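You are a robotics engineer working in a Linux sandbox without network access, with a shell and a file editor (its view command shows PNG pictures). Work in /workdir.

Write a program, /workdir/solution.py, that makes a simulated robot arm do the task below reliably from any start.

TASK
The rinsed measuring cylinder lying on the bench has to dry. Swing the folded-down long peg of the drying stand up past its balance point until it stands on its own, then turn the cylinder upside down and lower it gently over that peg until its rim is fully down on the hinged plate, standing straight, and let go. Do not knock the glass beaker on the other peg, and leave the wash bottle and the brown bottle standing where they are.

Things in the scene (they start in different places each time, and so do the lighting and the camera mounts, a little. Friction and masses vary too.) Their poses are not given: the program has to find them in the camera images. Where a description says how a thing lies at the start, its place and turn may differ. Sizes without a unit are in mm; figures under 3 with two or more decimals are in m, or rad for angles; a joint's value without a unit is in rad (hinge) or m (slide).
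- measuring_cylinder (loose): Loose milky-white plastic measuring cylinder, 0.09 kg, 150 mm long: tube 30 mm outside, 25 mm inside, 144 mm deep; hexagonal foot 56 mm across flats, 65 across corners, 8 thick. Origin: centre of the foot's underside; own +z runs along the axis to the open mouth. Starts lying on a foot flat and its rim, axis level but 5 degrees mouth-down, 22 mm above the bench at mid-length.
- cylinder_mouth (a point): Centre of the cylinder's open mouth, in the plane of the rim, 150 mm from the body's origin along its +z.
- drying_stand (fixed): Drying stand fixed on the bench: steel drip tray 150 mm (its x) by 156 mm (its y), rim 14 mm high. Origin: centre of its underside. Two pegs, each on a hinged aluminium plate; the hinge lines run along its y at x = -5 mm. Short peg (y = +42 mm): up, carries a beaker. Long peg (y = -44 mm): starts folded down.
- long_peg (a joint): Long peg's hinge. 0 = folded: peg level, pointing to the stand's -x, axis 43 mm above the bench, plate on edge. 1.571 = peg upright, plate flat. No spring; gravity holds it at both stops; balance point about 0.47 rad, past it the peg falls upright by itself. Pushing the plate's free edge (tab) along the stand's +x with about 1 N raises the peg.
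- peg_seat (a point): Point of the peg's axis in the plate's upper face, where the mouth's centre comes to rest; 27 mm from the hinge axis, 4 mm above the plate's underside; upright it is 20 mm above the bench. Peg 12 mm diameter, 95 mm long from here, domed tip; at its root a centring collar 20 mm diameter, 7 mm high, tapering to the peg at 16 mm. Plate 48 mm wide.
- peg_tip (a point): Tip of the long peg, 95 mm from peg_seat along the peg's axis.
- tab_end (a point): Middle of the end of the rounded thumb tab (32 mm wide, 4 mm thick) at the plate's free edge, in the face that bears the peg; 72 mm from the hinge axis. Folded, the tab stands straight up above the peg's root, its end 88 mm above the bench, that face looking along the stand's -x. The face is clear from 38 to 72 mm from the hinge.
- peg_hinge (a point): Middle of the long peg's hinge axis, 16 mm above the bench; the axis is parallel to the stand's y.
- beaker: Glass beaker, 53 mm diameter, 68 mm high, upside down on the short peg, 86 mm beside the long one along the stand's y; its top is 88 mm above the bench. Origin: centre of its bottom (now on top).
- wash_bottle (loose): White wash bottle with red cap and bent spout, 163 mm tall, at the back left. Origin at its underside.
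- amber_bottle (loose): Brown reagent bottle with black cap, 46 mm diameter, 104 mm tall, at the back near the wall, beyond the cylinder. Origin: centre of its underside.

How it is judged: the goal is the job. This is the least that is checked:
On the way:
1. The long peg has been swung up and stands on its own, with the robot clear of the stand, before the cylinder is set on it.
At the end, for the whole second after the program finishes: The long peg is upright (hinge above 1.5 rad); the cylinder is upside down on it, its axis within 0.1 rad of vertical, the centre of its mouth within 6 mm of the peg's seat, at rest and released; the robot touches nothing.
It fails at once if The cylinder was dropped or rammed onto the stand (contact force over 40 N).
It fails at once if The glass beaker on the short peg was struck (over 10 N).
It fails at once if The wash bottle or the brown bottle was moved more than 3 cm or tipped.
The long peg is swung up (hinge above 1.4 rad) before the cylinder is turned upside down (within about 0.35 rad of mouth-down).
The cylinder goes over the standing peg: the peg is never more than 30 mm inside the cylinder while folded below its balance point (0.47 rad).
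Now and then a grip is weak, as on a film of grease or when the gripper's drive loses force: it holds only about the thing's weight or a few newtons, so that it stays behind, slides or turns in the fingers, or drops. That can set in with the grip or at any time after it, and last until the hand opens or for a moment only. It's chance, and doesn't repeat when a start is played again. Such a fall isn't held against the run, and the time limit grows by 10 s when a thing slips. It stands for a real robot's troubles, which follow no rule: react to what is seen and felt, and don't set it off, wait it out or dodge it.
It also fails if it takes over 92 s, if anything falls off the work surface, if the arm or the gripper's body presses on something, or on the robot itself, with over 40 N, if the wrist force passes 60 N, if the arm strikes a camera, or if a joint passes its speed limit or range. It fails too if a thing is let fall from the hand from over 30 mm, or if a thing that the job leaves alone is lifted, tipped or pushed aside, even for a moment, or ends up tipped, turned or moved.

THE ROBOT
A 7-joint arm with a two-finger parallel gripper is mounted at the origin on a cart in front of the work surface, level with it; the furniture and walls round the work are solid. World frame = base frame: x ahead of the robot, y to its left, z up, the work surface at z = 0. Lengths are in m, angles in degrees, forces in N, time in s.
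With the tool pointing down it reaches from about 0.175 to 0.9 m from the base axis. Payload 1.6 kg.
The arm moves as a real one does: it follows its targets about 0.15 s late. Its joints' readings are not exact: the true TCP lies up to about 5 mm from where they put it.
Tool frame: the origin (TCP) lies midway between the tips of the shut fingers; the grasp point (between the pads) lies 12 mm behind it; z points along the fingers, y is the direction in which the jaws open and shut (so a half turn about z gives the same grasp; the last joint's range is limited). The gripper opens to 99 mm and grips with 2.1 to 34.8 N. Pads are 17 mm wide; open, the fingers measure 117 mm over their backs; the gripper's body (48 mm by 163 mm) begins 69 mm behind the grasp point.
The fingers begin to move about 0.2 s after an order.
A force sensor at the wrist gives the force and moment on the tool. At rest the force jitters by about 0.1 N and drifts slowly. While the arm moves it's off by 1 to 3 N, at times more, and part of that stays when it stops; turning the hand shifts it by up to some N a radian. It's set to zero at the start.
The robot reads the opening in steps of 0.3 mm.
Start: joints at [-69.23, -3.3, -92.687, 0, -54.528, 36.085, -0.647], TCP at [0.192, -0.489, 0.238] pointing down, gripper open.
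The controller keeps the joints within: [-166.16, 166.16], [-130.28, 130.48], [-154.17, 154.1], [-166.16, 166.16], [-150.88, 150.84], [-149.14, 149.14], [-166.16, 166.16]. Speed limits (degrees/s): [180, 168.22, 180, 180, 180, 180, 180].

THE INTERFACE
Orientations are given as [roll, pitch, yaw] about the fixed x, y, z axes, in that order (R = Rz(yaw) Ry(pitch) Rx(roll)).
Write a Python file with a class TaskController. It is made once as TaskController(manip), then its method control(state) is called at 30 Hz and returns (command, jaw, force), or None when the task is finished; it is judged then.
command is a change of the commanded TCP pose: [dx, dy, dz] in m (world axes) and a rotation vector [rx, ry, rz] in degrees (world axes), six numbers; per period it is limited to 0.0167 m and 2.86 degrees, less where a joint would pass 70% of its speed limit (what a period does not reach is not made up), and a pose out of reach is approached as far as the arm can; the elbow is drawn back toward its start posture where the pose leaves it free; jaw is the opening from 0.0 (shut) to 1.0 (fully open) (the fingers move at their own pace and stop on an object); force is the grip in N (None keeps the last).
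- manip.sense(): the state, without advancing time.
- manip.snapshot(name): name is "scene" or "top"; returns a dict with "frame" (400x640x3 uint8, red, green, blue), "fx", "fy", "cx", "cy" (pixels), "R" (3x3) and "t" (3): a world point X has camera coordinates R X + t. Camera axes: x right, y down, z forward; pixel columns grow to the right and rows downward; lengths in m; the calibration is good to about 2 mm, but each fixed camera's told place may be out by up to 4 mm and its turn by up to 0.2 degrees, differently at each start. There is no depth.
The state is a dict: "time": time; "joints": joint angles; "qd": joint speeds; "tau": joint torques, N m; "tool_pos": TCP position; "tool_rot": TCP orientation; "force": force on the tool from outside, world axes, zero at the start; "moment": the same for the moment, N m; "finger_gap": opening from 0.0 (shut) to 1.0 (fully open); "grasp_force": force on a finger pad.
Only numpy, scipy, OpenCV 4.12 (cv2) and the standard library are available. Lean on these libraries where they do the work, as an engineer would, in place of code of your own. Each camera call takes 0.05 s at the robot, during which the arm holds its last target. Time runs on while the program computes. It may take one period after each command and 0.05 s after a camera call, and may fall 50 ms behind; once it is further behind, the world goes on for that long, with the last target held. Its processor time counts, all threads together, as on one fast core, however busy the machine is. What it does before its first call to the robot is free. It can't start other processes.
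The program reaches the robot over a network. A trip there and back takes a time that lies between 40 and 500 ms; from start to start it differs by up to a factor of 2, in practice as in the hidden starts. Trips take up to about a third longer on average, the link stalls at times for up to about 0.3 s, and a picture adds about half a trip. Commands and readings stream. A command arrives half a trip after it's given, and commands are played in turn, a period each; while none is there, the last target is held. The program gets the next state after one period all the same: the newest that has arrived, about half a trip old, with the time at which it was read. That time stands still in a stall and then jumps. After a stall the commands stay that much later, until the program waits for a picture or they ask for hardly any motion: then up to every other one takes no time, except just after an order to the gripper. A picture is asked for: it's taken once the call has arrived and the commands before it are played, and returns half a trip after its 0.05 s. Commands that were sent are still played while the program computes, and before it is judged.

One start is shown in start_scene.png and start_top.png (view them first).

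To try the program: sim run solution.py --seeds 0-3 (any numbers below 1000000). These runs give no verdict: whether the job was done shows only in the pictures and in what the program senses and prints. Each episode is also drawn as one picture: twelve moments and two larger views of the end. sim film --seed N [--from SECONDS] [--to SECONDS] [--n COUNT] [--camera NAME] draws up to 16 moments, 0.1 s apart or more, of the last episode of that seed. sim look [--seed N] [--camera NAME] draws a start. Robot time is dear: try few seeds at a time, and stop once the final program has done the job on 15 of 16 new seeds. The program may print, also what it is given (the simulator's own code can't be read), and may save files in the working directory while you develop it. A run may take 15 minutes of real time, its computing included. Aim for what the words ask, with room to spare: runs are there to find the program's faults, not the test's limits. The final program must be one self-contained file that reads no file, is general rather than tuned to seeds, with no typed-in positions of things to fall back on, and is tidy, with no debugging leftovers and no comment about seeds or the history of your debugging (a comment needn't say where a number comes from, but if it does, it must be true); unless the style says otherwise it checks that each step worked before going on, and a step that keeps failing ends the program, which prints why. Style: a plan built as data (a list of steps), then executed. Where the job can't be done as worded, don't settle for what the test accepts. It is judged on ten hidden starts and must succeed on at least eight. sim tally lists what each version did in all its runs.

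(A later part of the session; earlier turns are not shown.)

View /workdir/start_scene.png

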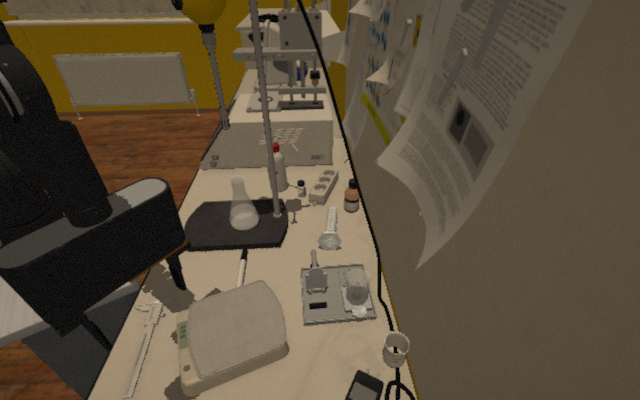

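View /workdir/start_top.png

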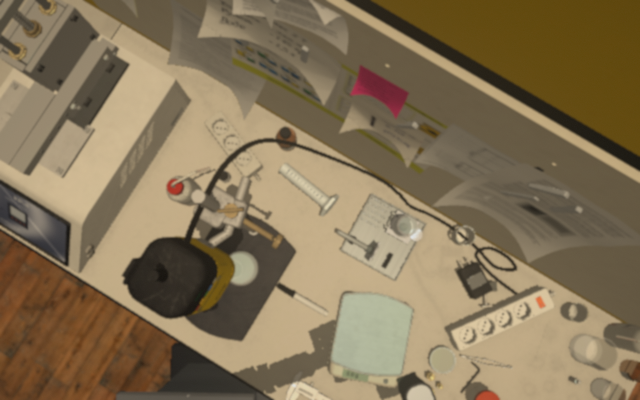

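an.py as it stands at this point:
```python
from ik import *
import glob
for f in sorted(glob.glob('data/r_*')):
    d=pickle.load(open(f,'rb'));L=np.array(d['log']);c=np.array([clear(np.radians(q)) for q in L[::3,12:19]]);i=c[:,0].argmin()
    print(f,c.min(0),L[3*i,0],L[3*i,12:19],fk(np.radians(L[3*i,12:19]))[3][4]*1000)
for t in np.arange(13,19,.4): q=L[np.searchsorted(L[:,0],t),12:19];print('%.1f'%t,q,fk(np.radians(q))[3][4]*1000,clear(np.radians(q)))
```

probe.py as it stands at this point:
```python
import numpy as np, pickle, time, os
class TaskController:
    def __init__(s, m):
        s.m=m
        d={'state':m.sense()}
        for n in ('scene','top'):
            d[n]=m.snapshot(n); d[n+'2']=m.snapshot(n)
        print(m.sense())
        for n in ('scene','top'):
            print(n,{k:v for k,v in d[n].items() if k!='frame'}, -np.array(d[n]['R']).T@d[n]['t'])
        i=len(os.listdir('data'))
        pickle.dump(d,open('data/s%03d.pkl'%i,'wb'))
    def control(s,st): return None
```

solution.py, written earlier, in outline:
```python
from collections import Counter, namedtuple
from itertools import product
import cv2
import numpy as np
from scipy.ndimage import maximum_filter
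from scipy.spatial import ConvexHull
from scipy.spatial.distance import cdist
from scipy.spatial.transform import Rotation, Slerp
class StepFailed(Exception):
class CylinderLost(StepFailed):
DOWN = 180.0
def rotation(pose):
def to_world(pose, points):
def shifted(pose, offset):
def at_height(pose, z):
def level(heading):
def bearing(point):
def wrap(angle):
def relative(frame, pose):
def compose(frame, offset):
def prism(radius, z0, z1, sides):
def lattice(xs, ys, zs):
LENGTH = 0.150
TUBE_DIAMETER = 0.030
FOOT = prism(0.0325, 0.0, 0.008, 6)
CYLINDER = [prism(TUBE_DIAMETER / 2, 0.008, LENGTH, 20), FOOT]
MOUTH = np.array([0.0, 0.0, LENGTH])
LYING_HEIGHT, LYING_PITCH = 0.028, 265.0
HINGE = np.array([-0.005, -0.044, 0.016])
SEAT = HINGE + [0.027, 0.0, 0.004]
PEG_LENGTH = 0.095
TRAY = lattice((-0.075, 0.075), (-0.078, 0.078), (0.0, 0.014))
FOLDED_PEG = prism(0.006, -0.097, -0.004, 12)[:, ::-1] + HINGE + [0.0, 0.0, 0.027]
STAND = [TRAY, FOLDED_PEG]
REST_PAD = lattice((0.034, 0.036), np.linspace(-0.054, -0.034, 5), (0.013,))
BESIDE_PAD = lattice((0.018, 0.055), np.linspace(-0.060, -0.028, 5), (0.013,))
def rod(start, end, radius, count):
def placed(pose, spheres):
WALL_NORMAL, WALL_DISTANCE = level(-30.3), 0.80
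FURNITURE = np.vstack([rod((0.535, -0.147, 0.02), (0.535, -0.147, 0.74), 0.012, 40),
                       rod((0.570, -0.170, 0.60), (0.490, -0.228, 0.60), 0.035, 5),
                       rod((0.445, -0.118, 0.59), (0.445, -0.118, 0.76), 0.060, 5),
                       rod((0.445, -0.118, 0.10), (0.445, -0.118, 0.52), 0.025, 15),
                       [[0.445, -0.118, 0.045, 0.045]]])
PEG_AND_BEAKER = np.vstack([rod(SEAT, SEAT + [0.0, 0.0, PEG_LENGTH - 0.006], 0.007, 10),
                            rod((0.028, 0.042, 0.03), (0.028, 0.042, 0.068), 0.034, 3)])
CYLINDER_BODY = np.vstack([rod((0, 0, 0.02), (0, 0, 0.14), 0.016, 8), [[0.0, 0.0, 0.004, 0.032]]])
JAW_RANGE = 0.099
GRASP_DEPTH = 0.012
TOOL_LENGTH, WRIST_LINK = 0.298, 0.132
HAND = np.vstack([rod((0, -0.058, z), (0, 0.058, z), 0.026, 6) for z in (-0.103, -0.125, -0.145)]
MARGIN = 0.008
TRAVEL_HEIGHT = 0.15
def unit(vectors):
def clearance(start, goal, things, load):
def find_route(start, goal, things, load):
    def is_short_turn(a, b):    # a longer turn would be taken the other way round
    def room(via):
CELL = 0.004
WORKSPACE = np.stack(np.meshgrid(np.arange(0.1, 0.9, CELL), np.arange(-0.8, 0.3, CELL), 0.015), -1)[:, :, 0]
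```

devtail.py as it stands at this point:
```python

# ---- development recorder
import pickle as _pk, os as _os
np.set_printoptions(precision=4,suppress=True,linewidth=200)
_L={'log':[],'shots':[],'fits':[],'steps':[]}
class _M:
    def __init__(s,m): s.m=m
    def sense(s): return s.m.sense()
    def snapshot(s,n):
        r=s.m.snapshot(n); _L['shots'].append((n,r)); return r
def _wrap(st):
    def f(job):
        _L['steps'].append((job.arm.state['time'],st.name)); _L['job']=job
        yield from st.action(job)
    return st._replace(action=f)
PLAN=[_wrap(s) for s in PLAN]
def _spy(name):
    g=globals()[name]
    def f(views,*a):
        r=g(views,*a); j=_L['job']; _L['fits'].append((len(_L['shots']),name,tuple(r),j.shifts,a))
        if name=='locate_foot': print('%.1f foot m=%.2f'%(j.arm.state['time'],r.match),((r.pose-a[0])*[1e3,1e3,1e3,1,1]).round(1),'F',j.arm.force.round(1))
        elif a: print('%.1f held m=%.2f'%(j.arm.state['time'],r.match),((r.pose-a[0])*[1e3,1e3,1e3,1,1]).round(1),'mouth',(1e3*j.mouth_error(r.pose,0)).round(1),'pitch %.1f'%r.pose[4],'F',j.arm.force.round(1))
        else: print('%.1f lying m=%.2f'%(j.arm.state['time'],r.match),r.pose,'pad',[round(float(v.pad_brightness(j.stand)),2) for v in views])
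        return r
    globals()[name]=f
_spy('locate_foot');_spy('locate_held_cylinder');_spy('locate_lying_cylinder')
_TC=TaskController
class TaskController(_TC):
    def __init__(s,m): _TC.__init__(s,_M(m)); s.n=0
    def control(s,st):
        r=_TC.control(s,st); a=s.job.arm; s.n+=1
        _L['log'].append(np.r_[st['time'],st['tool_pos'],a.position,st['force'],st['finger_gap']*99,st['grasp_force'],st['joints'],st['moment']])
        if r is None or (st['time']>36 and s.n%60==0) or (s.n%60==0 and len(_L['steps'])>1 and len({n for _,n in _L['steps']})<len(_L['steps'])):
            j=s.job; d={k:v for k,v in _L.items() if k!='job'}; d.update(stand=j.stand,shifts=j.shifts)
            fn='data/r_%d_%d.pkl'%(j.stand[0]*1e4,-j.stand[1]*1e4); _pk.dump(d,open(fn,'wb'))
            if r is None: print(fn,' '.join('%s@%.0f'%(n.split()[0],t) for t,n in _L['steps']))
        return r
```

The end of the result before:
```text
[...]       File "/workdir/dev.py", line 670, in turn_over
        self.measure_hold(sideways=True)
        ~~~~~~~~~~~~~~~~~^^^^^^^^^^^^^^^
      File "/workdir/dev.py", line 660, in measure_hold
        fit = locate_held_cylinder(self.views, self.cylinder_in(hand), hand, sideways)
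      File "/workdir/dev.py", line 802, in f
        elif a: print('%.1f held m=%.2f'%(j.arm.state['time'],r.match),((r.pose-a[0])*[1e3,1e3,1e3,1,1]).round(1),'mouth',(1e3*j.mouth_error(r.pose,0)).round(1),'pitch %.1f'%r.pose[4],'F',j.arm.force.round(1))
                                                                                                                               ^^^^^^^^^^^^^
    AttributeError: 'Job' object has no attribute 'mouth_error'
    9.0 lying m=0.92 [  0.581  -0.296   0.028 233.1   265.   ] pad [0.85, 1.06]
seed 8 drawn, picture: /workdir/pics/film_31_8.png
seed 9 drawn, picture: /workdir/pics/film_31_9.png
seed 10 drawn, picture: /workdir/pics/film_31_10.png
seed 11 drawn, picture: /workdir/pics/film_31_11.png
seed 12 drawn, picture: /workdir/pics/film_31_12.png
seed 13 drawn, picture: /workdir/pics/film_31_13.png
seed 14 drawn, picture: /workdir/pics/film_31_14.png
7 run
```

```bash
cd /workdir; sed -i 's/j.mouth_error(r.pose,0)/(to_world(r.pose,MOUTH)-j.seat)/' devtail.py; cat solution.py devtail.py > dev.py; sim run dev.py --seeds 2 > o.txt; cat o.txt; grep -q "stands on" o.txt && sim run dev.py --seeds 13-22 | grep -v drawn
```

```text
seed 2: ran (36.85 s, 0.79 s of it while the program computed)
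  peaks (forces smoothed over 0.04 s; joint_speed as a share of its limit): {'wrist_N': 8.51, 'joint_speed': 0.53}
  printed:
    8.6 lying m=0.92 [  0.5283  -0.2884   0.028  204.     265.    ] pad [0.98, 1.03]
    20.4 held m=0.76 [-3.   5.2 -4.   0.  -0.6] mouth [125.8  96.   36. ] pitch 179.4 F [-1.2  1.4 -0.5]
    24.1 held m=0.70 [-0.7  0.2 -1.1  0.   0.2] mouth [ -1.2   0.3 108.9] pitch 180.2 F [-0.5  1.6  0. ]
    32.6 foot m=0.68 [ 0.7 -0.4 -3.6  1.   0. ] F [-2.5  3.   7.5]
    35.0 foot m=0.81 [-0.   0.  -4.7  3.1  0. ] F [-1.2  1.2  0.5]
    The cylinder stands on the peg.
    data/r_5348_4492.pkl find@0 push@0 stand@7 check@8 find@8 reach@9 grip@14 lift@15 turn@16 line@20 lower@24 let@33 check@35
seed 2 drawn, picture: /workdir/pics/film_32_2.png
1 run
seed 13: ran (37.38 s, 0.83 s of it while the program computed)
  peaks (forces smoothed over 0.04 s; joint_speed as a share of its limit): {'wrist_N': 11.13, 'joint_speed': 0.48}
  printed:
    8.8 lying m=0.89 [  0.4873  -0.3242   0.028  223.62   265.    ] pad [0.94, 1.16]
    20.4 held m=0.70 [-2.8  4.6 -2.5  0.  -0.9] mouth [118.9 105.7  37.5] pitch 179.1 F [-0.6 -3.2 -3.7]
    24.2 held m=0.78 [-0.4  0.1 -0.3  0.   0.2] mouth [ -1.    0.2 109.7] pitch 180.2 F [-1.2 -1.5 -3.9]
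    33.0 foot m=0.71 [ 0.   0.  -2.5 -0.3  0. ] F [-2.5 -1.   6.8]
    35.5 foot m=0.85 [-0.3  0.2 -3.2 -1.6  0. ] F [-1.3 -1.7 -2.2]
    The cylinder stands on the peg.
    data/r_5659_4203.pkl find@0 push@0 stand@7 check@8 find@8 reach@9 grip@14 lift@15 turn@16 line@20 lower@24 let@33 check@35
seed 14: ran (38.23 s, 0.76 s of it while the program computed)
  peaks (forces smoothed over 0.04 s; joint_speed as a share of its limit): {'wrist_N': 11.45, 'joint_speed': 0.53}
  printed:
    9.0 lying m=0.93 [  0.581  -0.296   0.028 233.1   265.   ] pad [0.85, 1.06]
    20.5 held m=0.71 [-4.9  8.5  1.1  0.  -1.8] mouth [ 83.7 140.6  41.2] pitch 178.2 F [ 1.   0.2 -0.3]
    24.4 held m=0.75 [-0.5  0.1 -2.3  0.   0.2] mouth [ -1.2   0.2 107.7] pitch 180.2 F [1.  0.1 0.1]
    33.4 foot m=0.66 [ 0.   0.  -4.  -2.2  0. ] F [-0.1  3.   9.9]
    36.2 foot m=0.83 [ 0.2 -0.2 -2.8  0.1  0. ] F [1.  0.4 0.5]
    The cylinder stands on the peg.
    data/r_5628_4432.pkl find@0 push@0 stand@7 check@8 find@8 reach@9 grip@14 lift@15 turn@17 line@21 lower@24 let@33 check@36
seed 15: ran (36.47 s, 0.72 s of it while the program computed)
  peaks (forces smoothed over 0.04 s; joint_speed as a share of its limit): {'wrist_N': 10.48, 'joint_speed': 0.52}
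  printed:
    8.7 lying m=0.75 [  0.5395  -0.2875   0.028  214.68   265.    ] pad [0.92, 1.04]
    20.1 held m=0.80 [-4.5  4.  -3.   0.  -1.3] mouth [118.3 105.   37. ] pitch 178.7 F [-1.6 -0.  -1.8]
    23.6 held m=0.68 [ 1.2 -0.3 -1.5  0.   0.7] mouth [ -0.6   0.1 108.5] pitch 180.7 F [-1.4 -0.4 -1.3]
    32.1 foot m=0.70 [ 0.2 -0.2 -2.2 -0.3  0. ] F [-2.4  0.6  8.2]
    34.6 foot m=0.87 [ 0.7 -0.5 -2.8  0.3  0. ] F [-1.3 -0.4 -0.6]
    The cylinder stands on the peg.
    data/r_5507_4525.pkl find@0 push@0 stand@7 check@8 find@8 reach@9 grip@14 lift@15 turn@16 line@20 lower@24 let@32 check@34
seed 16: ran (36.43 s, 0.77 s of it while the program computed)
  peaks (forces smoothed over 0.04 s; joint_speed as a share of its limit): {'wrist_N': 9.41, 'joint_speed': 0.51}
  printed:
    8.6 lying m=0.94 [  0.557   -0.3093   0.028  220.38   265.    ] pad [1.0, 1.36]
    20.0 held m=0.71 [-3.4  2.9 -3.7  0.  -0.7] mouth [107.6 114.7  36.3] pitch 179.3 F [3.1 2.4 1.7]
    23.6 held m=0.70 [ 0.2 -0.  -1.   0.   0.6] mouth [ -1.4   0.3 109. ] pitch 180.6 F [2.3 0.6 2.4]
    32.2 foot m=0.70 [ 0.6 -0.4 -1.5  2.5  0. ] F [ 0.9  1.4 11. ]
    34.6 foot m=0.87 [ 0.6 -0.4 -2.8  0.7  0. ] F [2.2 1.7 3.1]
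    The cylinder stands on the peg.
    data/r_5255_4210.pkl find@0 push@0 stand@7 check@8 find@8 reach@9 grip@14 lift@15 turn@16 line@20 lower@24 let@32 check@34
seed 17: ran (35.48 s, 0.55 s of it while the program computed)
  peaks (forces smoothed over 0.04 s; joint_speed as a share of its limit): {'wrist_N': 11.58, 'joint_speed': 0.52}
  printed:
    8.4 lying m=0.93 [  0.5619  -0.3606   0.028  230.7    265.    ] pad [0.72, 1.13]
    19.1 held m=0.66 [-2.8  7.1 -4.   0.  -0.4] mouth [101.5 124.4  36. ] pitch 179.6 F [-0.1 -1.4 -2.4]
    22.6 held m=0.70 [-2.   0.5 -0.3  0.  -0.2] mouth [ -1.5   0.4 109.7] pitch 179.8 F [ 0.1 -1.4 -2.1]
    31.3 foot m=0.71 [ 0.3 -0.2 -3.6  0.7  0. ] F [0.4 2.9 7.9]
    33.7 foot m=0.87 [ 0.3 -0.2 -2.5  0.8  0. ] F [ 0.  -0.9 -1. ]
    The cylinder stands on the peg.
    data/r_5131_4624.pkl find@0 push@0 stand@6 check@8 find@8 reach@8 grip@13 lift@14 turn@15 line@19 lower@23 let@31 check@34
seed 18: ran (46.47 s, 0.9 s of it while the program computed)
  peaks (forces smoothed over 0.04 s; joint_speed as a share of its limit): {'wrist_N': 10.36, 'joint_speed': 0.53}
  printed:
    8.5 lying m=0.91 [  0.5997  -0.2985   0.028  229.08   265.    ] pad [1.08, 1.18]
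    14.8 s: 'grip it' failed: no firm grip on the tube (gap 29 mm, 11.2 N)
    19.1 lying m=0.92 [  0.5978  -0.2968   0.028  229.56   265.    ] pad [1.08, 1.16]
    29.9 held m=0.77 [-2.9  3.2 -1.5  0.  -0.2] mouth [129.3  87.3  38.5] pitch 179.8 F [ 2.5 -2.5 -1. ]
    33.5 held m=0.73 [-1.   0.2 -1.8  0.  -0.2] mouth [ -0.5   0.1 108.2] pitch 179.8 F [ 2.4 -2.6 -1.3]
    42.1 foot m=0.67 [-0.   0.  -1.1  1.9  0. ] F [ 0.9 -2.2  8. ]
    44.6 foot m=0.81 [ 0.3 -0.2 -1.1  1.7  0. ] F [ 2.6 -2.6 -0.4]
    The cylinder stands on the peg.
    data/r_5364_4303.pkl find@0 push@0 stand@7 check@8 find@8 reach@9 grip@14 stand@15 check@19 find@19 reach@19 grip@24 lift@25 turn@26 line@30 lower@33 let@42 check@44
seed 19: ran (47.87 s, 0.93 s of it while the program computed)
  peaks (forces smoothed over 0.04 s; joint_speed as a share of its limit): {'wrist_N': 10.48, 'joint_speed': 0.52}
  printed:
    8.8 lying m=0.90 [  0.5629  -0.2885   0.028  227.82   265.    ] pad [0.99, 1.08]
    15.6 s: 'grip it' failed: no firm grip on the tube (gap 29 mm, 7.7 N)
    20.0 lying m=0.90 [  0.5588  -0.2852   0.028  228.42   265.    ] pad [0.99, 1.06]
    31.2 held m=0.65 [-3.8  5.8 -2.9  0.   0.2] mouth [124.4  94.5  37.1] pitch 180.2 F [-0.9  0.4 -1.4]
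    34.8 held m=0.72 [-1.8  0.3 -0.3  0.  -0.9] mouth [  0.5  -0.1 109.7] pitch 179.1 F [-0.8 -0.7 -2.2]
    43.5 foot m=0.67 [ 0.3 -0.2 -2.5 -0.4  0. ] F [-2.4  1.5  8.2]
    46.0 foot m=0.86 [-0.3  0.2 -3.3  0.2  0. ] F [-0.6 -0.1 -0.7]
    The cylinder stands on the peg.
    data/r_5414_4153.pkl find@0 push@0 stand@7 check@8 find@8 reach@9 grip@14 stand@16 check@19 find@19 reach@20 grip@25 lift@26 turn@27 line@31 lower@35 let@43 check@46
seed 20: ran (37.96 s, 0.64 s of it while the program computed)
  peaks (forces smoothed over 0.04 s; joint_speed as a share of its limit): {'wrist_N': 9.4, 'joint_speed': 0.69}
  printed:
    8.7 lying m=0.92 [  0.6032  -0.3534   0.028  254.94   265.    ] pad [0.81, 1.0]
    20.7 held m=0.78 [-4.5  0.8 -5.1  0.  -0.7] mouth [ 97.9 120.4  34.9] pitch 179.3 F [-2.9 -4.1 -6.5]
    24.4 held m=0.70 [ 0.   0.  -1.1  0.   0.2] mouth [ -0.5   0.1 108.9] pitch 180.2 F [-2.3 -2.7 -6.7]
    33.2 foot m=0.70 [ 0.6 -0.4 -2.2 -0.3  0. ] F [-4.1 -2.2  2.4]
    36.0 foot m=0.84 [-0.   0.  -3.2  0.6  0. ] F [-2.6 -2.5 -5. ]
    The cylinder stands on the peg.
    data/r_5222_4507.pkl find@0 push@0 stand@7 check@8 find@8 reach@9 grip@14 lift@14 turn@16 line@21 lower@24 let@33 check@36
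seed 21: ran (36.3 s, 0.6 s of it while the program computed)
  peaks (forces smoothed over 0.04 s; joint_speed as a share of its limit): {'wrist_N': 10.13, 'joint_speed': 0.53}
  printed:
    8.6 lying m=0.92 [  0.5935  -0.3243   0.028  228.42   265.    ] pad [0.97, 1.11]
    19.8 held m=0.72 [-0.7  7.8  6.5  0.  -0.4] mouth [125.8 101.1  46.5] pitch 179.6 F [0.9 0.4 0.2]
    23.4 held m=0.73 [-1.9  0.5 -1.   0.  -0.3] mouth [ -1.2   0.3 109. ] pitch 179.7 F [ 0.9  0.3 -0.3]
    31.7 foot m=0.74 [ 0.3 -0.2 -0.4 -0.1  0. ] F [-1.   1.4  9.7]
    34.4 foot m=0.86 [-0.3  0.2 -1.2  1.4  0. ] F [ 0.7 -0.1  0.3]
    The cylinder stands on the peg.
    data/r_5213_4519.pkl find@0 push@0 stand@7 check@8 find@8 reach@9 grip@14 lift@15 turn@16 line@20 lower@23 let@32 check@34
seed 22: ran (36.32 s, 0.78 s of it while the program computed)
  peaks (forces smoothed over 0.04 s; joint_speed as a share of its limit): {'wrist_N': 12.23, 'joint_speed': 0.54}
  printed:
    8.5 lying m=0.89 [  0.5692  -0.344    0.028  236.4    265.    ] pad [0.76, 1.09]
    19.2 held m=0.71 [-5.9  1.2 -3.5  0.   0.2] mouth [ 89.5 124.7  36.5] pitch 180.2 F [ 1.8 -0.5 -0.2]
    23.0 held m=0.68 [ 0.6 -0.2 -2.   0.  -0.2] mouth [  1.1  -0.3 108. ] pitch 179.8 F [ 1.8 -0.9 -0.3]
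    31.9 foot m=0.65 [-0.   0.   0.3  1.9  0. ] F [-0.2  0.3 10.8]
    34.5 foot m=0.80 [-0.   0.   0.3  0.2  0. ] F [ 1.7 -0.9  0.9]
    The cylinder stands on the peg.
    data/r_4994_4755.pkl find@0 push@0 stand@6 check@8 find@8 reach@9 grip@14 lift@14 turn@16 line@19 lower@23 let@32 check@34
10 run
```

```bash
cd /workdir; python3 - <<'E'
import pickle,numpy as np
np.set_printoptions(precision=1,suppress=True,linewidth=200)
for f,(a,b) in (('r_5364_4303',(12.5,16)),('r_5414_4153',(13,16.5)),('r_5131_4624',(28.5,32.5))):
    L=np.array(pickle.load(open('data/%s.pkl'%f,'rb'))['log']);print(f)
    for r in L[::4]:
        if a<r[0]<b: print('%.1f'%r[0],r[1:4]*1e3,(r[4:7]-r[1:4])*1e3,r[7:10],r[10:12])
E
python3 an.py | head -11; ls pics | tail -20
```

```text
r_5364_4303
12.6 [ 614.5 -281.6   67.7] [  7.3   8.6 -19.6] [2.4 1.4 0.1] [56.  0.]
12.7 [ 617.7 -277.9   59.2] [  7.9   9.2 -20.9] [2.8 1.4 1.4] [56.  0.]
12.9 [ 621.2 -273.7   49.7] [  7.7   9.  -20.4] [3.4 0.4 0.9] [56.  0.]
13.0 [ 624.8 -269.4   39.9] [  6.9   7.9 -18. ] [2.  1.3 1.8] [56.  0.]
13.1 [ 628.  -265.7   31.4] [  5.8   6.5 -14.8] [1.8 1.9 1.3] [56.  0.]
13.3 [ 631.1 -262.2   23.2] [ 3.7  4.2 -9.4] [2.8 1.8 1.9] [56.  0.]
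13.4 [ 632.8 -260.2   18.8] [ 2.2  2.4 -5.3] [2.4 1.8 1. ] [56.  0.]
13.5 [ 634.4 -258.5   14.7] [ 0.6  0.6 -1.3] [2.7 1.8 1.2] [56.  0.]
13.6 [ 634.8 -258.1   13.7] [ 0.1  0.2 -0.3] [2.3 1.6 1.3] [56.  0.]
13.7 [ 634.9 -258.1   13.7] [ 0.   0.3 -0.3] [2.2 1.5 1.1] [56.  0.]
13.9 [ 635.  -258.2   13.6] [-0.1  0.4 -0.2] [2.3 1.7 1. ] [48.5  0. ]
14.1 [ 635.1 -258.2   13.5] [-0.1  0.4 -0.1] [2.1 1.2 2.1] [28.5 19.9]
14.2 [ 635.  -258.2   13.5] [-0.1  0.3 -0.1] [2.4 1.  1.7] [28.5 19.9]
14.3 [ 635.  -258.    13.4] [-0.   0.1  0. ] [2.4 1.1 1.5] [28.8  4.1]
14.4 [ 635.  -257.9   13.4] [-0.   0.1  0.1] [2.5 1.3 1.2] [28.8  4. ]
14.6 [ 634.9 -257.8   13.4] [ 0. -0.  0.] [2.4 1.5 1.2] [31.7  0. ]
14.7 [ 634.9 -257.8   13.4] [ 0.  -0.1  0. ] [2.4 1.6 1. ] [52.3  0. ]
14.9 [ 635.  -257.8   13.4] [-0.7 -0.7  1.6] [2.4 1.7 0.9] [55.7  0. ]
15.0 [ 635.  -257.8   13.5] [-3.2 -3.7  8.3] [2.3 1.6 1. ] [56.  0.]
15.1 [ 634.8 -257.6   13.8] [-7.2 -8.7 19. ] [2.6 1.7 1.1] [56.  0.]
15.2 [ 632.6 -259.3   18.2] [-10.1 -12.8  28.1] [2.3 2.4 0.5] [56.  0.]
15.4 [ 628.9 -264.5   29.3] [-11.6 -13.6  30.8] [2.  1.  0.3] [56.  0.]
15.5 [ 624.6 -270.3   41.9] [-11.8 -13.1  30. ] [2.4 3.  1.1] [56.  0.]
15.7 [ 619.2 -276.9   56.6] [-9.4 -9.9 23.3] [ 2.3  1.7 -0.9] [56.  0.]
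15.8 [ 614.6 -282.3   69. ] [-5.8 -5.7 13.8] [3.  1.4 0.6] [56.  0.]
15.9 [ 611.1 -286.3   77.8] [-4.6 -3.2  5.4] [2.3 1.6 1.6] [56.  0.]
r_5414_4153
13.1 [ 577.5 -272.8   69.6] [  8.1   9.3 -21.5] [ 0.4 -0.3  0.3] [56.  0.]
13.2 [ 580.8 -268.8   60.4] [  8.5   9.5 -22.1] [ 1.  -0.1  0.6] [56.  0.]
13.4 [ 584.5 -264.7   50.9] [  8.4   9.3 -21.6] [ 0.3 -0.3  0.1] [56.  0.]
13.5 [ 587.4 -261.4   43.2] [  8.4   9.1 -21.3] [ 0.6 -0.7  0.2] [56.  0.]
13.6 [ 591.8 -256.6   32. ] [  6.    6.7 -15.5] [ 0.  -0.9 -0.1] [56.  0.]
13.8 [ 594.1 -253.8   25.6] [  4.8   5.  -11.8] [-0.   0.  -0.2] [56.  0.]
13.9 [ 596.8 -251.2   19.3] [ 2.2  2.6 -5.8] [ 0.3 -0.7 -0.5] [56.  0.]
14.0 [ 598.2 -249.5   15.4] [ 0.8  0.9 -1.9] [ 0.2 -0.8 -0.2] [56.  0.]
14.2 [ 598.8 -248.8   13.7] [ 0.2  0.2 -0.2] [ 0.6 -0.8 -0.3] [56.  0.]
14.3 [ 599.  -248.8   13.6] [ 0.   0.2 -0.2] [ 0.6 -0.7  0.1] [56.  0.]
14.4 [ 599.1 -248.9   13.6] [-0.1  0.3 -0.2] [ 0.5 -0.7  0.2] [54.9  0. ]
14.6 [ 599.1 -249.    13.6] [-0.1  0.3 -0.2] [-0.5  0.3  0.7] [28.8 19.8]
14.7 [ 599.2 -248.9   13.6] [-0.1  0.3 -0.1] [ 0.2 -1.2  1.6] [28.8 19.7]
14.8 [ 599.1 -248.8   13.5] [-0.1  0.2 -0. ] [ 0.5 -1.1  0.7] [28.8  6.1]
15.0 [ 599.  -248.7   13.3] [-0.   0.1  0.1] [ 0.6 -0.9  0.3] [28.8  5.4]
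15.1 [ 599.  -248.7   13.4] [-0.   0.1  0.1] [ 0.8 -1.1 -0. ] [28.8  5.4]
15.2 [ 599.  -248.6   13.4] [ 0.1 -0.   0.1] [ 0.4 -0.7  0. ] [34.4  0. ]
15.3 [ 599.  -248.5   13.4] [ 0.  -0.1  0. ] [ 0.6 -0.7 -0.1] [49.6  0. ]
15.3 [ 599.  -248.5   13.4] [ 0.  -0.1  0. ] [ 0.6 -0.7 -0.1] [49.6  0. ]
15.6 [ 599.1 -248.6   13.5] [-0.1 -0.1  0.1] [ 0.7 -0.8 -0.1] [56.  0.]
15.8 [ 599.1 -248.6   13.5] [-1.8 -1.9  4.3] [ 0.7 -0.8  0.1] [56.  0.]
15.9 [ 599.1 -248.6   13.5] [-5.3 -5.8 13.3] [ 0.6 -0.7  0.1] [56.  0.]
16.0 [ 598.6 -248.6   14.3] [ -9.6 -11.2  25.1] [ 1.  -0.6 -0.9] [56.  0.]
16.2 [ 596.2 -250.7   19.5] [-12.6 -14.9  33.8] [ 0.6  0.1 -0.7] [56.  0.]
16.3 [ 592.2 -255.9   30.9] [-13.7 -15.3  35.5] [-0.5 -0.1 -0.1] [56.  0.]
16.4 [ 587.5 -262.    44.5] [-12.9 -13.6  32. ] [-0.4 -2.   0.5] [56.  0.]
r_5131_4624
28.6 [ 476.2 -474.4  131.6] [-0.2  0.  -3. ] [ 0.3 -0.2 -1.5] [28.8  9.8]
28.7 [ 476.2 -474.   130.2] [-0.2 -0.3 -2.7] [ 0.5 -0.1 -0.9] [28.8  9.8]
28.9 [ 476.2 -474.1  129.2] [-0.2 -0.2 -2.7] [ 0.5  0.  -0.7] [28.8  9.9]
29.0 [ 476.2 -474.1  128.1] [-0.2 -0.2 -2.7] [ 0.7  0.1 -0.7] [28.8  9.9]
29.1 [ 476.2 -474.1  127.1] [-0.2 -0.2 -2.8] [ 0.6  0.2 -0.8] [28.5  9.9]
29.3 [ 476.3 -474.1  126. ] [-0.3 -0.2 -2.7] [ 1.2  0.2 -0.6] [28.5 10. ]
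29.3 [ 476.3 -474.1  125.8] [-0.3 -0.2 -3.6] [ 1.   0.8 -0.6] [28.5 10. ]
29.5 [ 476.3 -473.9  124. ] [-0.3 -0.4 -2.9] [ 1.3  0.7 -0.2] [28.5 10. ]
29.6 [ 476.1 -473.9  123.2] [-0.1 -0.4 -3.1] [ 1.6  0.8 -1.1] [28.5 10. ]
29.8 [ 476.2 -474.   122.9] [-0.2 -0.4 -4. ] [ 1.5  1.1 -0.9] [28.5 10. ]
29.9 [ 476.2 -474.   121.6] [-0.2 -0.3 -3.7] [ 0.8  1.3 -1. ] [28.5 10.1]
30.1 [ 476.1 -474.   120.6] [-0.1 -0.3 -3.8] [ 1.1  1.7 -1. ] [28.5 10.1]
30.2 [ 476.1 -474.1  119.5] [-0.1 -0.2 -3.7] [ 1.1  2.1 -0.8] [28.8 10.1]
30.3 [ 476.1 -474.2  118.4] [-0.1 -0.2 -3.7] [ 1.3  2.1 -0.9] [28.8 10.1]
30.4 [ 476.1 -474.3  117.5] [-0.1 -0.1 -3.3] [ 1.3  2.3 -0.4] [28.8 10.1]
30.6 [ 476.4 -474.4  117.2] [-0.4  0.1 -3. ] [1.5 2.6 3.6] [28.8 10.1]
30.7 [ 476.9 -474.5  117.1] [-0.9  0.2 -2.9] [0.4 3.3 7.6] [28.8 10.1]
30.9 [ 477.2 -474.8  117.1] [-1.2  0.5 -2.9] [0.1 3.1 9.9] [28.8 10.1]
31.0 [ 477.2 -474.9  117.1] [-1.2  0.6 -2.5] [0.2 3.1 9.6] [28.8 10.1]
31.1 [ 477.2 -474.9  117.1] [-1.2  0.6 -1.2] [0.3 3.1 9.3] [28.8 10.1]
31.2 [ 477.2 -475.   117.1] [-1.2  0.6 -0.5] [0.3 2.8 8.6] [28.8 10.1]
31.8 [ 476.4 -474.7  117.1] [-0.4  0.4 -0.6] [1.4 2.  4.5] [28.8 10.1]
31.9 [ 476.4 -474.8  117.1] [-0.4  0.4 -0.6] [1.4 2.  4.6] [28.8 10.1]
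32.1 [ 474.8 -476.9  116.1] [1.2 2.5 0.5] [-0.3 -2.  -0.4] [37.9  0. ]
32.2 [ 474.5 -477.   116. ] [1.3 2.8 0.5] [ 0.3 -1.3 -0.7] [54.4  0. ]
32.4 [ 475.  -476.   116.3] [-3.6  2.9  0.3] [ 0.1 -0.9 -1. ] [56.  0.]
32.5 [ 475.3 -475.2  116.4] [-13.4   4.6   0.2] [ 0.1 -1.2 -0.3] [56.  0.]
data/r_4994_4755.pkl [82. 22. 50. 70.] 17.25 [-41.   9. -99.  22. -40.  18.  31.] [ 385. -321.  482.]
data/r_5131_4624.pkl [89. 28. 48. 70.] 17.025 [ -41.   10. -100.   23.  -40.   17.   33.] [ 381. -326.  478.]
data/r_5213_4519.pkl [70. 10. 39. 70.] 17.75 [-38.  11. -98.  23. -38.  16.  37.] [ 406. -306.  475.]
data/r_5222_4507.pkl [ 45. -14.  12.  76.] 17.2833 [ -35.    5. -105.   16.  -36.   11.   19.] [ 388. -266.  481.]
data/r_5255_4210.pkl [61. 51. 79. 70.] 18.9417 [ -45.   -5. -121.   51.  -33.    5.  -49.] [ 281. -266.  431.]
data/r_5348_4492.pkl [54. 68. 96. 70.] 16.05 [ -42.   10. -106.   34.  -40.   15.   96.] [ 359. -319.  419.]
data/r_5364_4303.pkl [56. 16. 47. 70.] 28.1333 [ -36.    6. -104.   25.  -36.   10.   16.] [ 389. -275.  471.]
data/r_5414_4153.pkl [53. 50. 84. 70.] 29.4167 [ -36.    3. -107.   26.  -37.   10.   18.] [ 372. -265.  471.]
data/r_5507_4525.pkl [57. 57. 89. 70.] 16.025 [ -42.   14. -102.   34.  -41.   20.   87.] [ 380. -336.  418.]
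data/r_5628_4432.pkl [55. 30. 64. 70.] 18.7417 [ -36.    5. -105.   24.  -38.   12.   20.] [ 381. -273.  476.]
data/r_5659_4203.pkl [50. 81. 89. 70.] 3.325 [ -38.   -3. -108.   10.  -37.    9.  -20.] [ 342. -264.  512.]
film_31_12.png
film_31_13.png
film_31_14.png
film_31_8.png
film_31_9.png
film_32_2.png
film_42_13.png
film_42_14.png
film_42_15.png
film_42_16.png
film_42_17.png
film_42_18.png
film_42_19.png
film_42_20.png
film_42_21.png
film_42_22.png
look_1.png
part_0_0.png
part_1_1.png
part_2_2.png
```

```bash
cd /workdir; cat > probe.py <<'E'
import pickle,time
class TaskController:
    def __init__(s, m):
        d={n:m.snapshot(n) for n in ('scene','top')}
        pickle.dump(d,open('data/t%d.pkl'%abs(int(d['top']['t'][0]*1e7)),'wb'))
    def control(s,st): return None
E
sim run probe.py --seeds 100-135 | tail -1
cat > bias.py <<'E'
import pickle,glob
from solution import *
np.set_printoptions(precision=1,suppress=True,linewidth=200)
def lum(shot,sh):
    v=View(shot,sh);g=cv2.log(v.grey+12);v.coarse,v.fine=(v._edges(g*.3,s) for s in(1.5,.7));return v
for f in sorted(glob.glob('data/r_*')):
    d=pickle.load(open(f,'rb'));out=[];L=np.array(d['log'])
    for n,name,(m,p),sh,a in d['fits']:
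        if name=='locate_lying_cylinder':continue
        shot=d['shots'][n-2][1]
        if name=='locate_foot':p=a[0]
        if not out:
            v=View(shot,sh[0]);r=refine([v],[FOOT],p,[X,Y],(1.5,.7,.3));out.append((r.pose-p)[:2]*1e3)
        r=refine([lum(shot,sh[0])],[FOOT[::2]],p,[X,Y],(1.5,.7,.3));out.append((r.pose-p)[:2]*1e3)
    g=L[:,11][(L[:,10]<30)&(L[:,10]>27)]
    print(f,*out,'dips',((g<8).sum()))
E
python3 bias.py
cat > tv3.py <<'E'
import pickle,glob
from solution import *
np.set_printoptions(precision=3,suppress=True,linewidth=200)
R=[]
for f in sorted(glob.glob('data/[st]*.pkl')):
    d=pickle.load(open(f,'rb'));V=[View(d[n],np.zeros(3)) for n in('top','scene')];fits=locate_stand(V);s=np.mean([x.pose for x in fits],0)
    V=[View(d[n],(s-x.pose)[:3]) for n,x in zip(('top','scene'),fits)];c=locate_lying_cylinder(V);mid=to_world(c.pose,[0,0,.075])
    R.append([*s[:2],s[3]%360,*c.pose[:2],c.pose[3],mid@level(-30.3),mid@level(59.7),s[:3]@level(-30.3),s[:3]@level(59.7),min(x.match for x in fits),c.match,c.pose[4],max(v.pad_brightness(s) for v in V),*((fits[1].pose-fits[0].pose)[:2]*1e3)])
R=np.array(R);np.save('starts.npy',R);print(R.min(0),R.max(0),R.mean(0),sep='\n');print(np.sort(R[:,11])[:8],np.sort(R[:,6])[-8:])
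E
python3 tv3.py
```

```text
36 run
data/r_4994_4755.pkl [-0.3  0.7] [-1.1  1.2] [-1.9  0.4] [-0.7  0.7] [-1.2  0.4] dips 0
data/r_5131_4624.pkl [ 0.3 -0.4] [-1.9 -0.7] [-1.2 -0.8] [-1.9 -3. ] [-1.2 -1.5] dips 1
data/r_5213_4519.pkl [-0.3  0.3] [0.3 0.4] [ 0.3 -0.3] [ 1.2 -1.9] [-0.4 -2.6] dips 9
data/r_5222_4507.pkl [0. 0.] [-0.8 -0.7] [ 0.  -0.8] [ 0.4 -1.8] [-0.8 -2.6] dips 0
data/r_5255_4210.pkl [-0.4  0. ] [-0.7  0. ] [-1.1 -0.3] [ 0.  -0.7] [ 0.3 -1.9] dips 2
data/r_5348_4492.pkl [0. 0.] [-0.3 -0.3] [-0.3 -1.2] [-0.4 -2.3] [-1.8 -3. ] dips 1
data/r_5364_4303.pkl [ 0.  -0.3] [0.  0.3] [ 1.1 -0.3] [1.5 0.3] [ 1.5 -0.3] dips 12
data/r_5414_4153.pkl [-0.4  0. ] [-1.2  1.1] [0.  0.8] [ 0.  -1.5] [-1.5 -2.6] dips 16
data/r_5507_4525.pkl [0.  0.3] [0.  0.4] [-0.7 -0.7] [-0.7 -1.1] [-0.7 -2.3] dips 1
data/r_5628_4432.pkl [0.  0.3] [-0.8  0.4] [-0.8 -0.7] [-1.9 -2.3] [-1.2 -2.3] dips 1
data/r_5659_4203.pkl [-0.3  0.4] [-0.7  0.7] [-1.5  0. ] [-1.1 -1.2] [-1.9 -1.9] dips 3
[  0.489  -0.494  77.43    0.439  -0.373 193.5     0.595  -0.024   0.646  -0.17    0.772   0.741 265.      0.193  -5.9   -11.7  ]
[  0.572  -0.385 264.9     0.615  -0.275 249.06    0.693   0.132   0.727  -0.068   0.95    0.945 265.      0.999   7.2    12.3  ]
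[  0.528  -0.45  241.297   0.55   -0.313 226.703   0.649   0.078   0.683  -0.122   0.887   0.898 265.      0.317   0.535   1.983]
[0.741 0.78  0.855 0.864 0.868 0.868 0.871 0.872] [0.667 0.674 0.683 0.684 0.688 0.69  0.692 0.693]
```

```bash
cd /workdir; cat > dbg2.py <<'E'
import pickle,glob
from solution import *
np.set_printoptions(precision=2,suppress=True,linewidth=200)
R=np.load('starts.npy');F=sorted(glob.glob('data/[st]*.pkl'));ims=[]
for i in list(np.argsort(-R[:,13])[:3])+list(np.argsort(R[:,11])[:1]):
    d=pickle.load(open(F[i],'rb'));V=[View(d[n],np.zeros(3)) for n in('top','scene')];print(R[i])
    s=np.r_[R[i,:2],0,R[i,2],0]
    for q in(0,90,180,270):
        p=s+[0,0,0,q,0];print(q,[round(float(v.pad_brightness(p)),2) for v in V],best_of(V,STAND,p[None]).match)
    ims.append(np.vstack([cv2.resize(d['top']['frame'][120:320,250:450],None,fx=2.3,fy=2.3),cv2.resize(d['scene']['frame'][160:360,230:430],None,fx=2.3,fy=2.3)]))
cv2.imwrite('m.png',np.hstack(ims)[:,:,::-1])
E
python3 dbg2.py
```

View /workdir/m.png

```text
[  0.49  -0.48  77.43   0.49  -0.32 215.58   0.61   0.04   0.66  -0.17   0.77   0.92 265.     1.    -1.9  -11.7 ]
0 [1.07, 1.02] 0.5850229498221273
90 [0.76, 0.89] 0.548984613834012
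180 [0.81, 0.86] 0.6366508857040307
270 [0.87, 0.59] 0.5430941417520815
[  0.53  -0.45 264.9    0.55  -0.31 212.7    0.67   0.08   0.68  -0.12   0.88   0.87 265.     0.53   2.6    5.6 ]
0 [0.42, 0.55] 0.8121615559705311
90 [0.98, 1.01] 0.6050817028579272
180 [1.01, 1.01] 0.7441539794832095
270 [0.82, 0.99] 0.582717184246718
[  0.53  -0.42 229.89   0.55  -0.3  220.92   0.65   0.09   0.67  -0.1    0.8    0.87 265.     0.52   2.2   -3.1 ]
0 [0.24, 0.52] 0.8193740841689212
90 [1.21, 1.02] 0.6181750193960573
180 [0.95, 0.99] 0.8222179450117266
270 [0.77, 0.88] 0.6262492523653377
[  0.52  -0.49 252.     0.56  -0.32 232.26   0.66   0.08   0.69  -0.16   0.81   0.74 265.     0.26   7.1   12.3 ]
0 [0.67, 0.13] 0.5554106605110569
90 [0.93, 0.75] 0.4816223535061762
180 [1.0, 0.93] 0.5076517998829024
270 [0.91, 1.0] 0.4787069155897692
```

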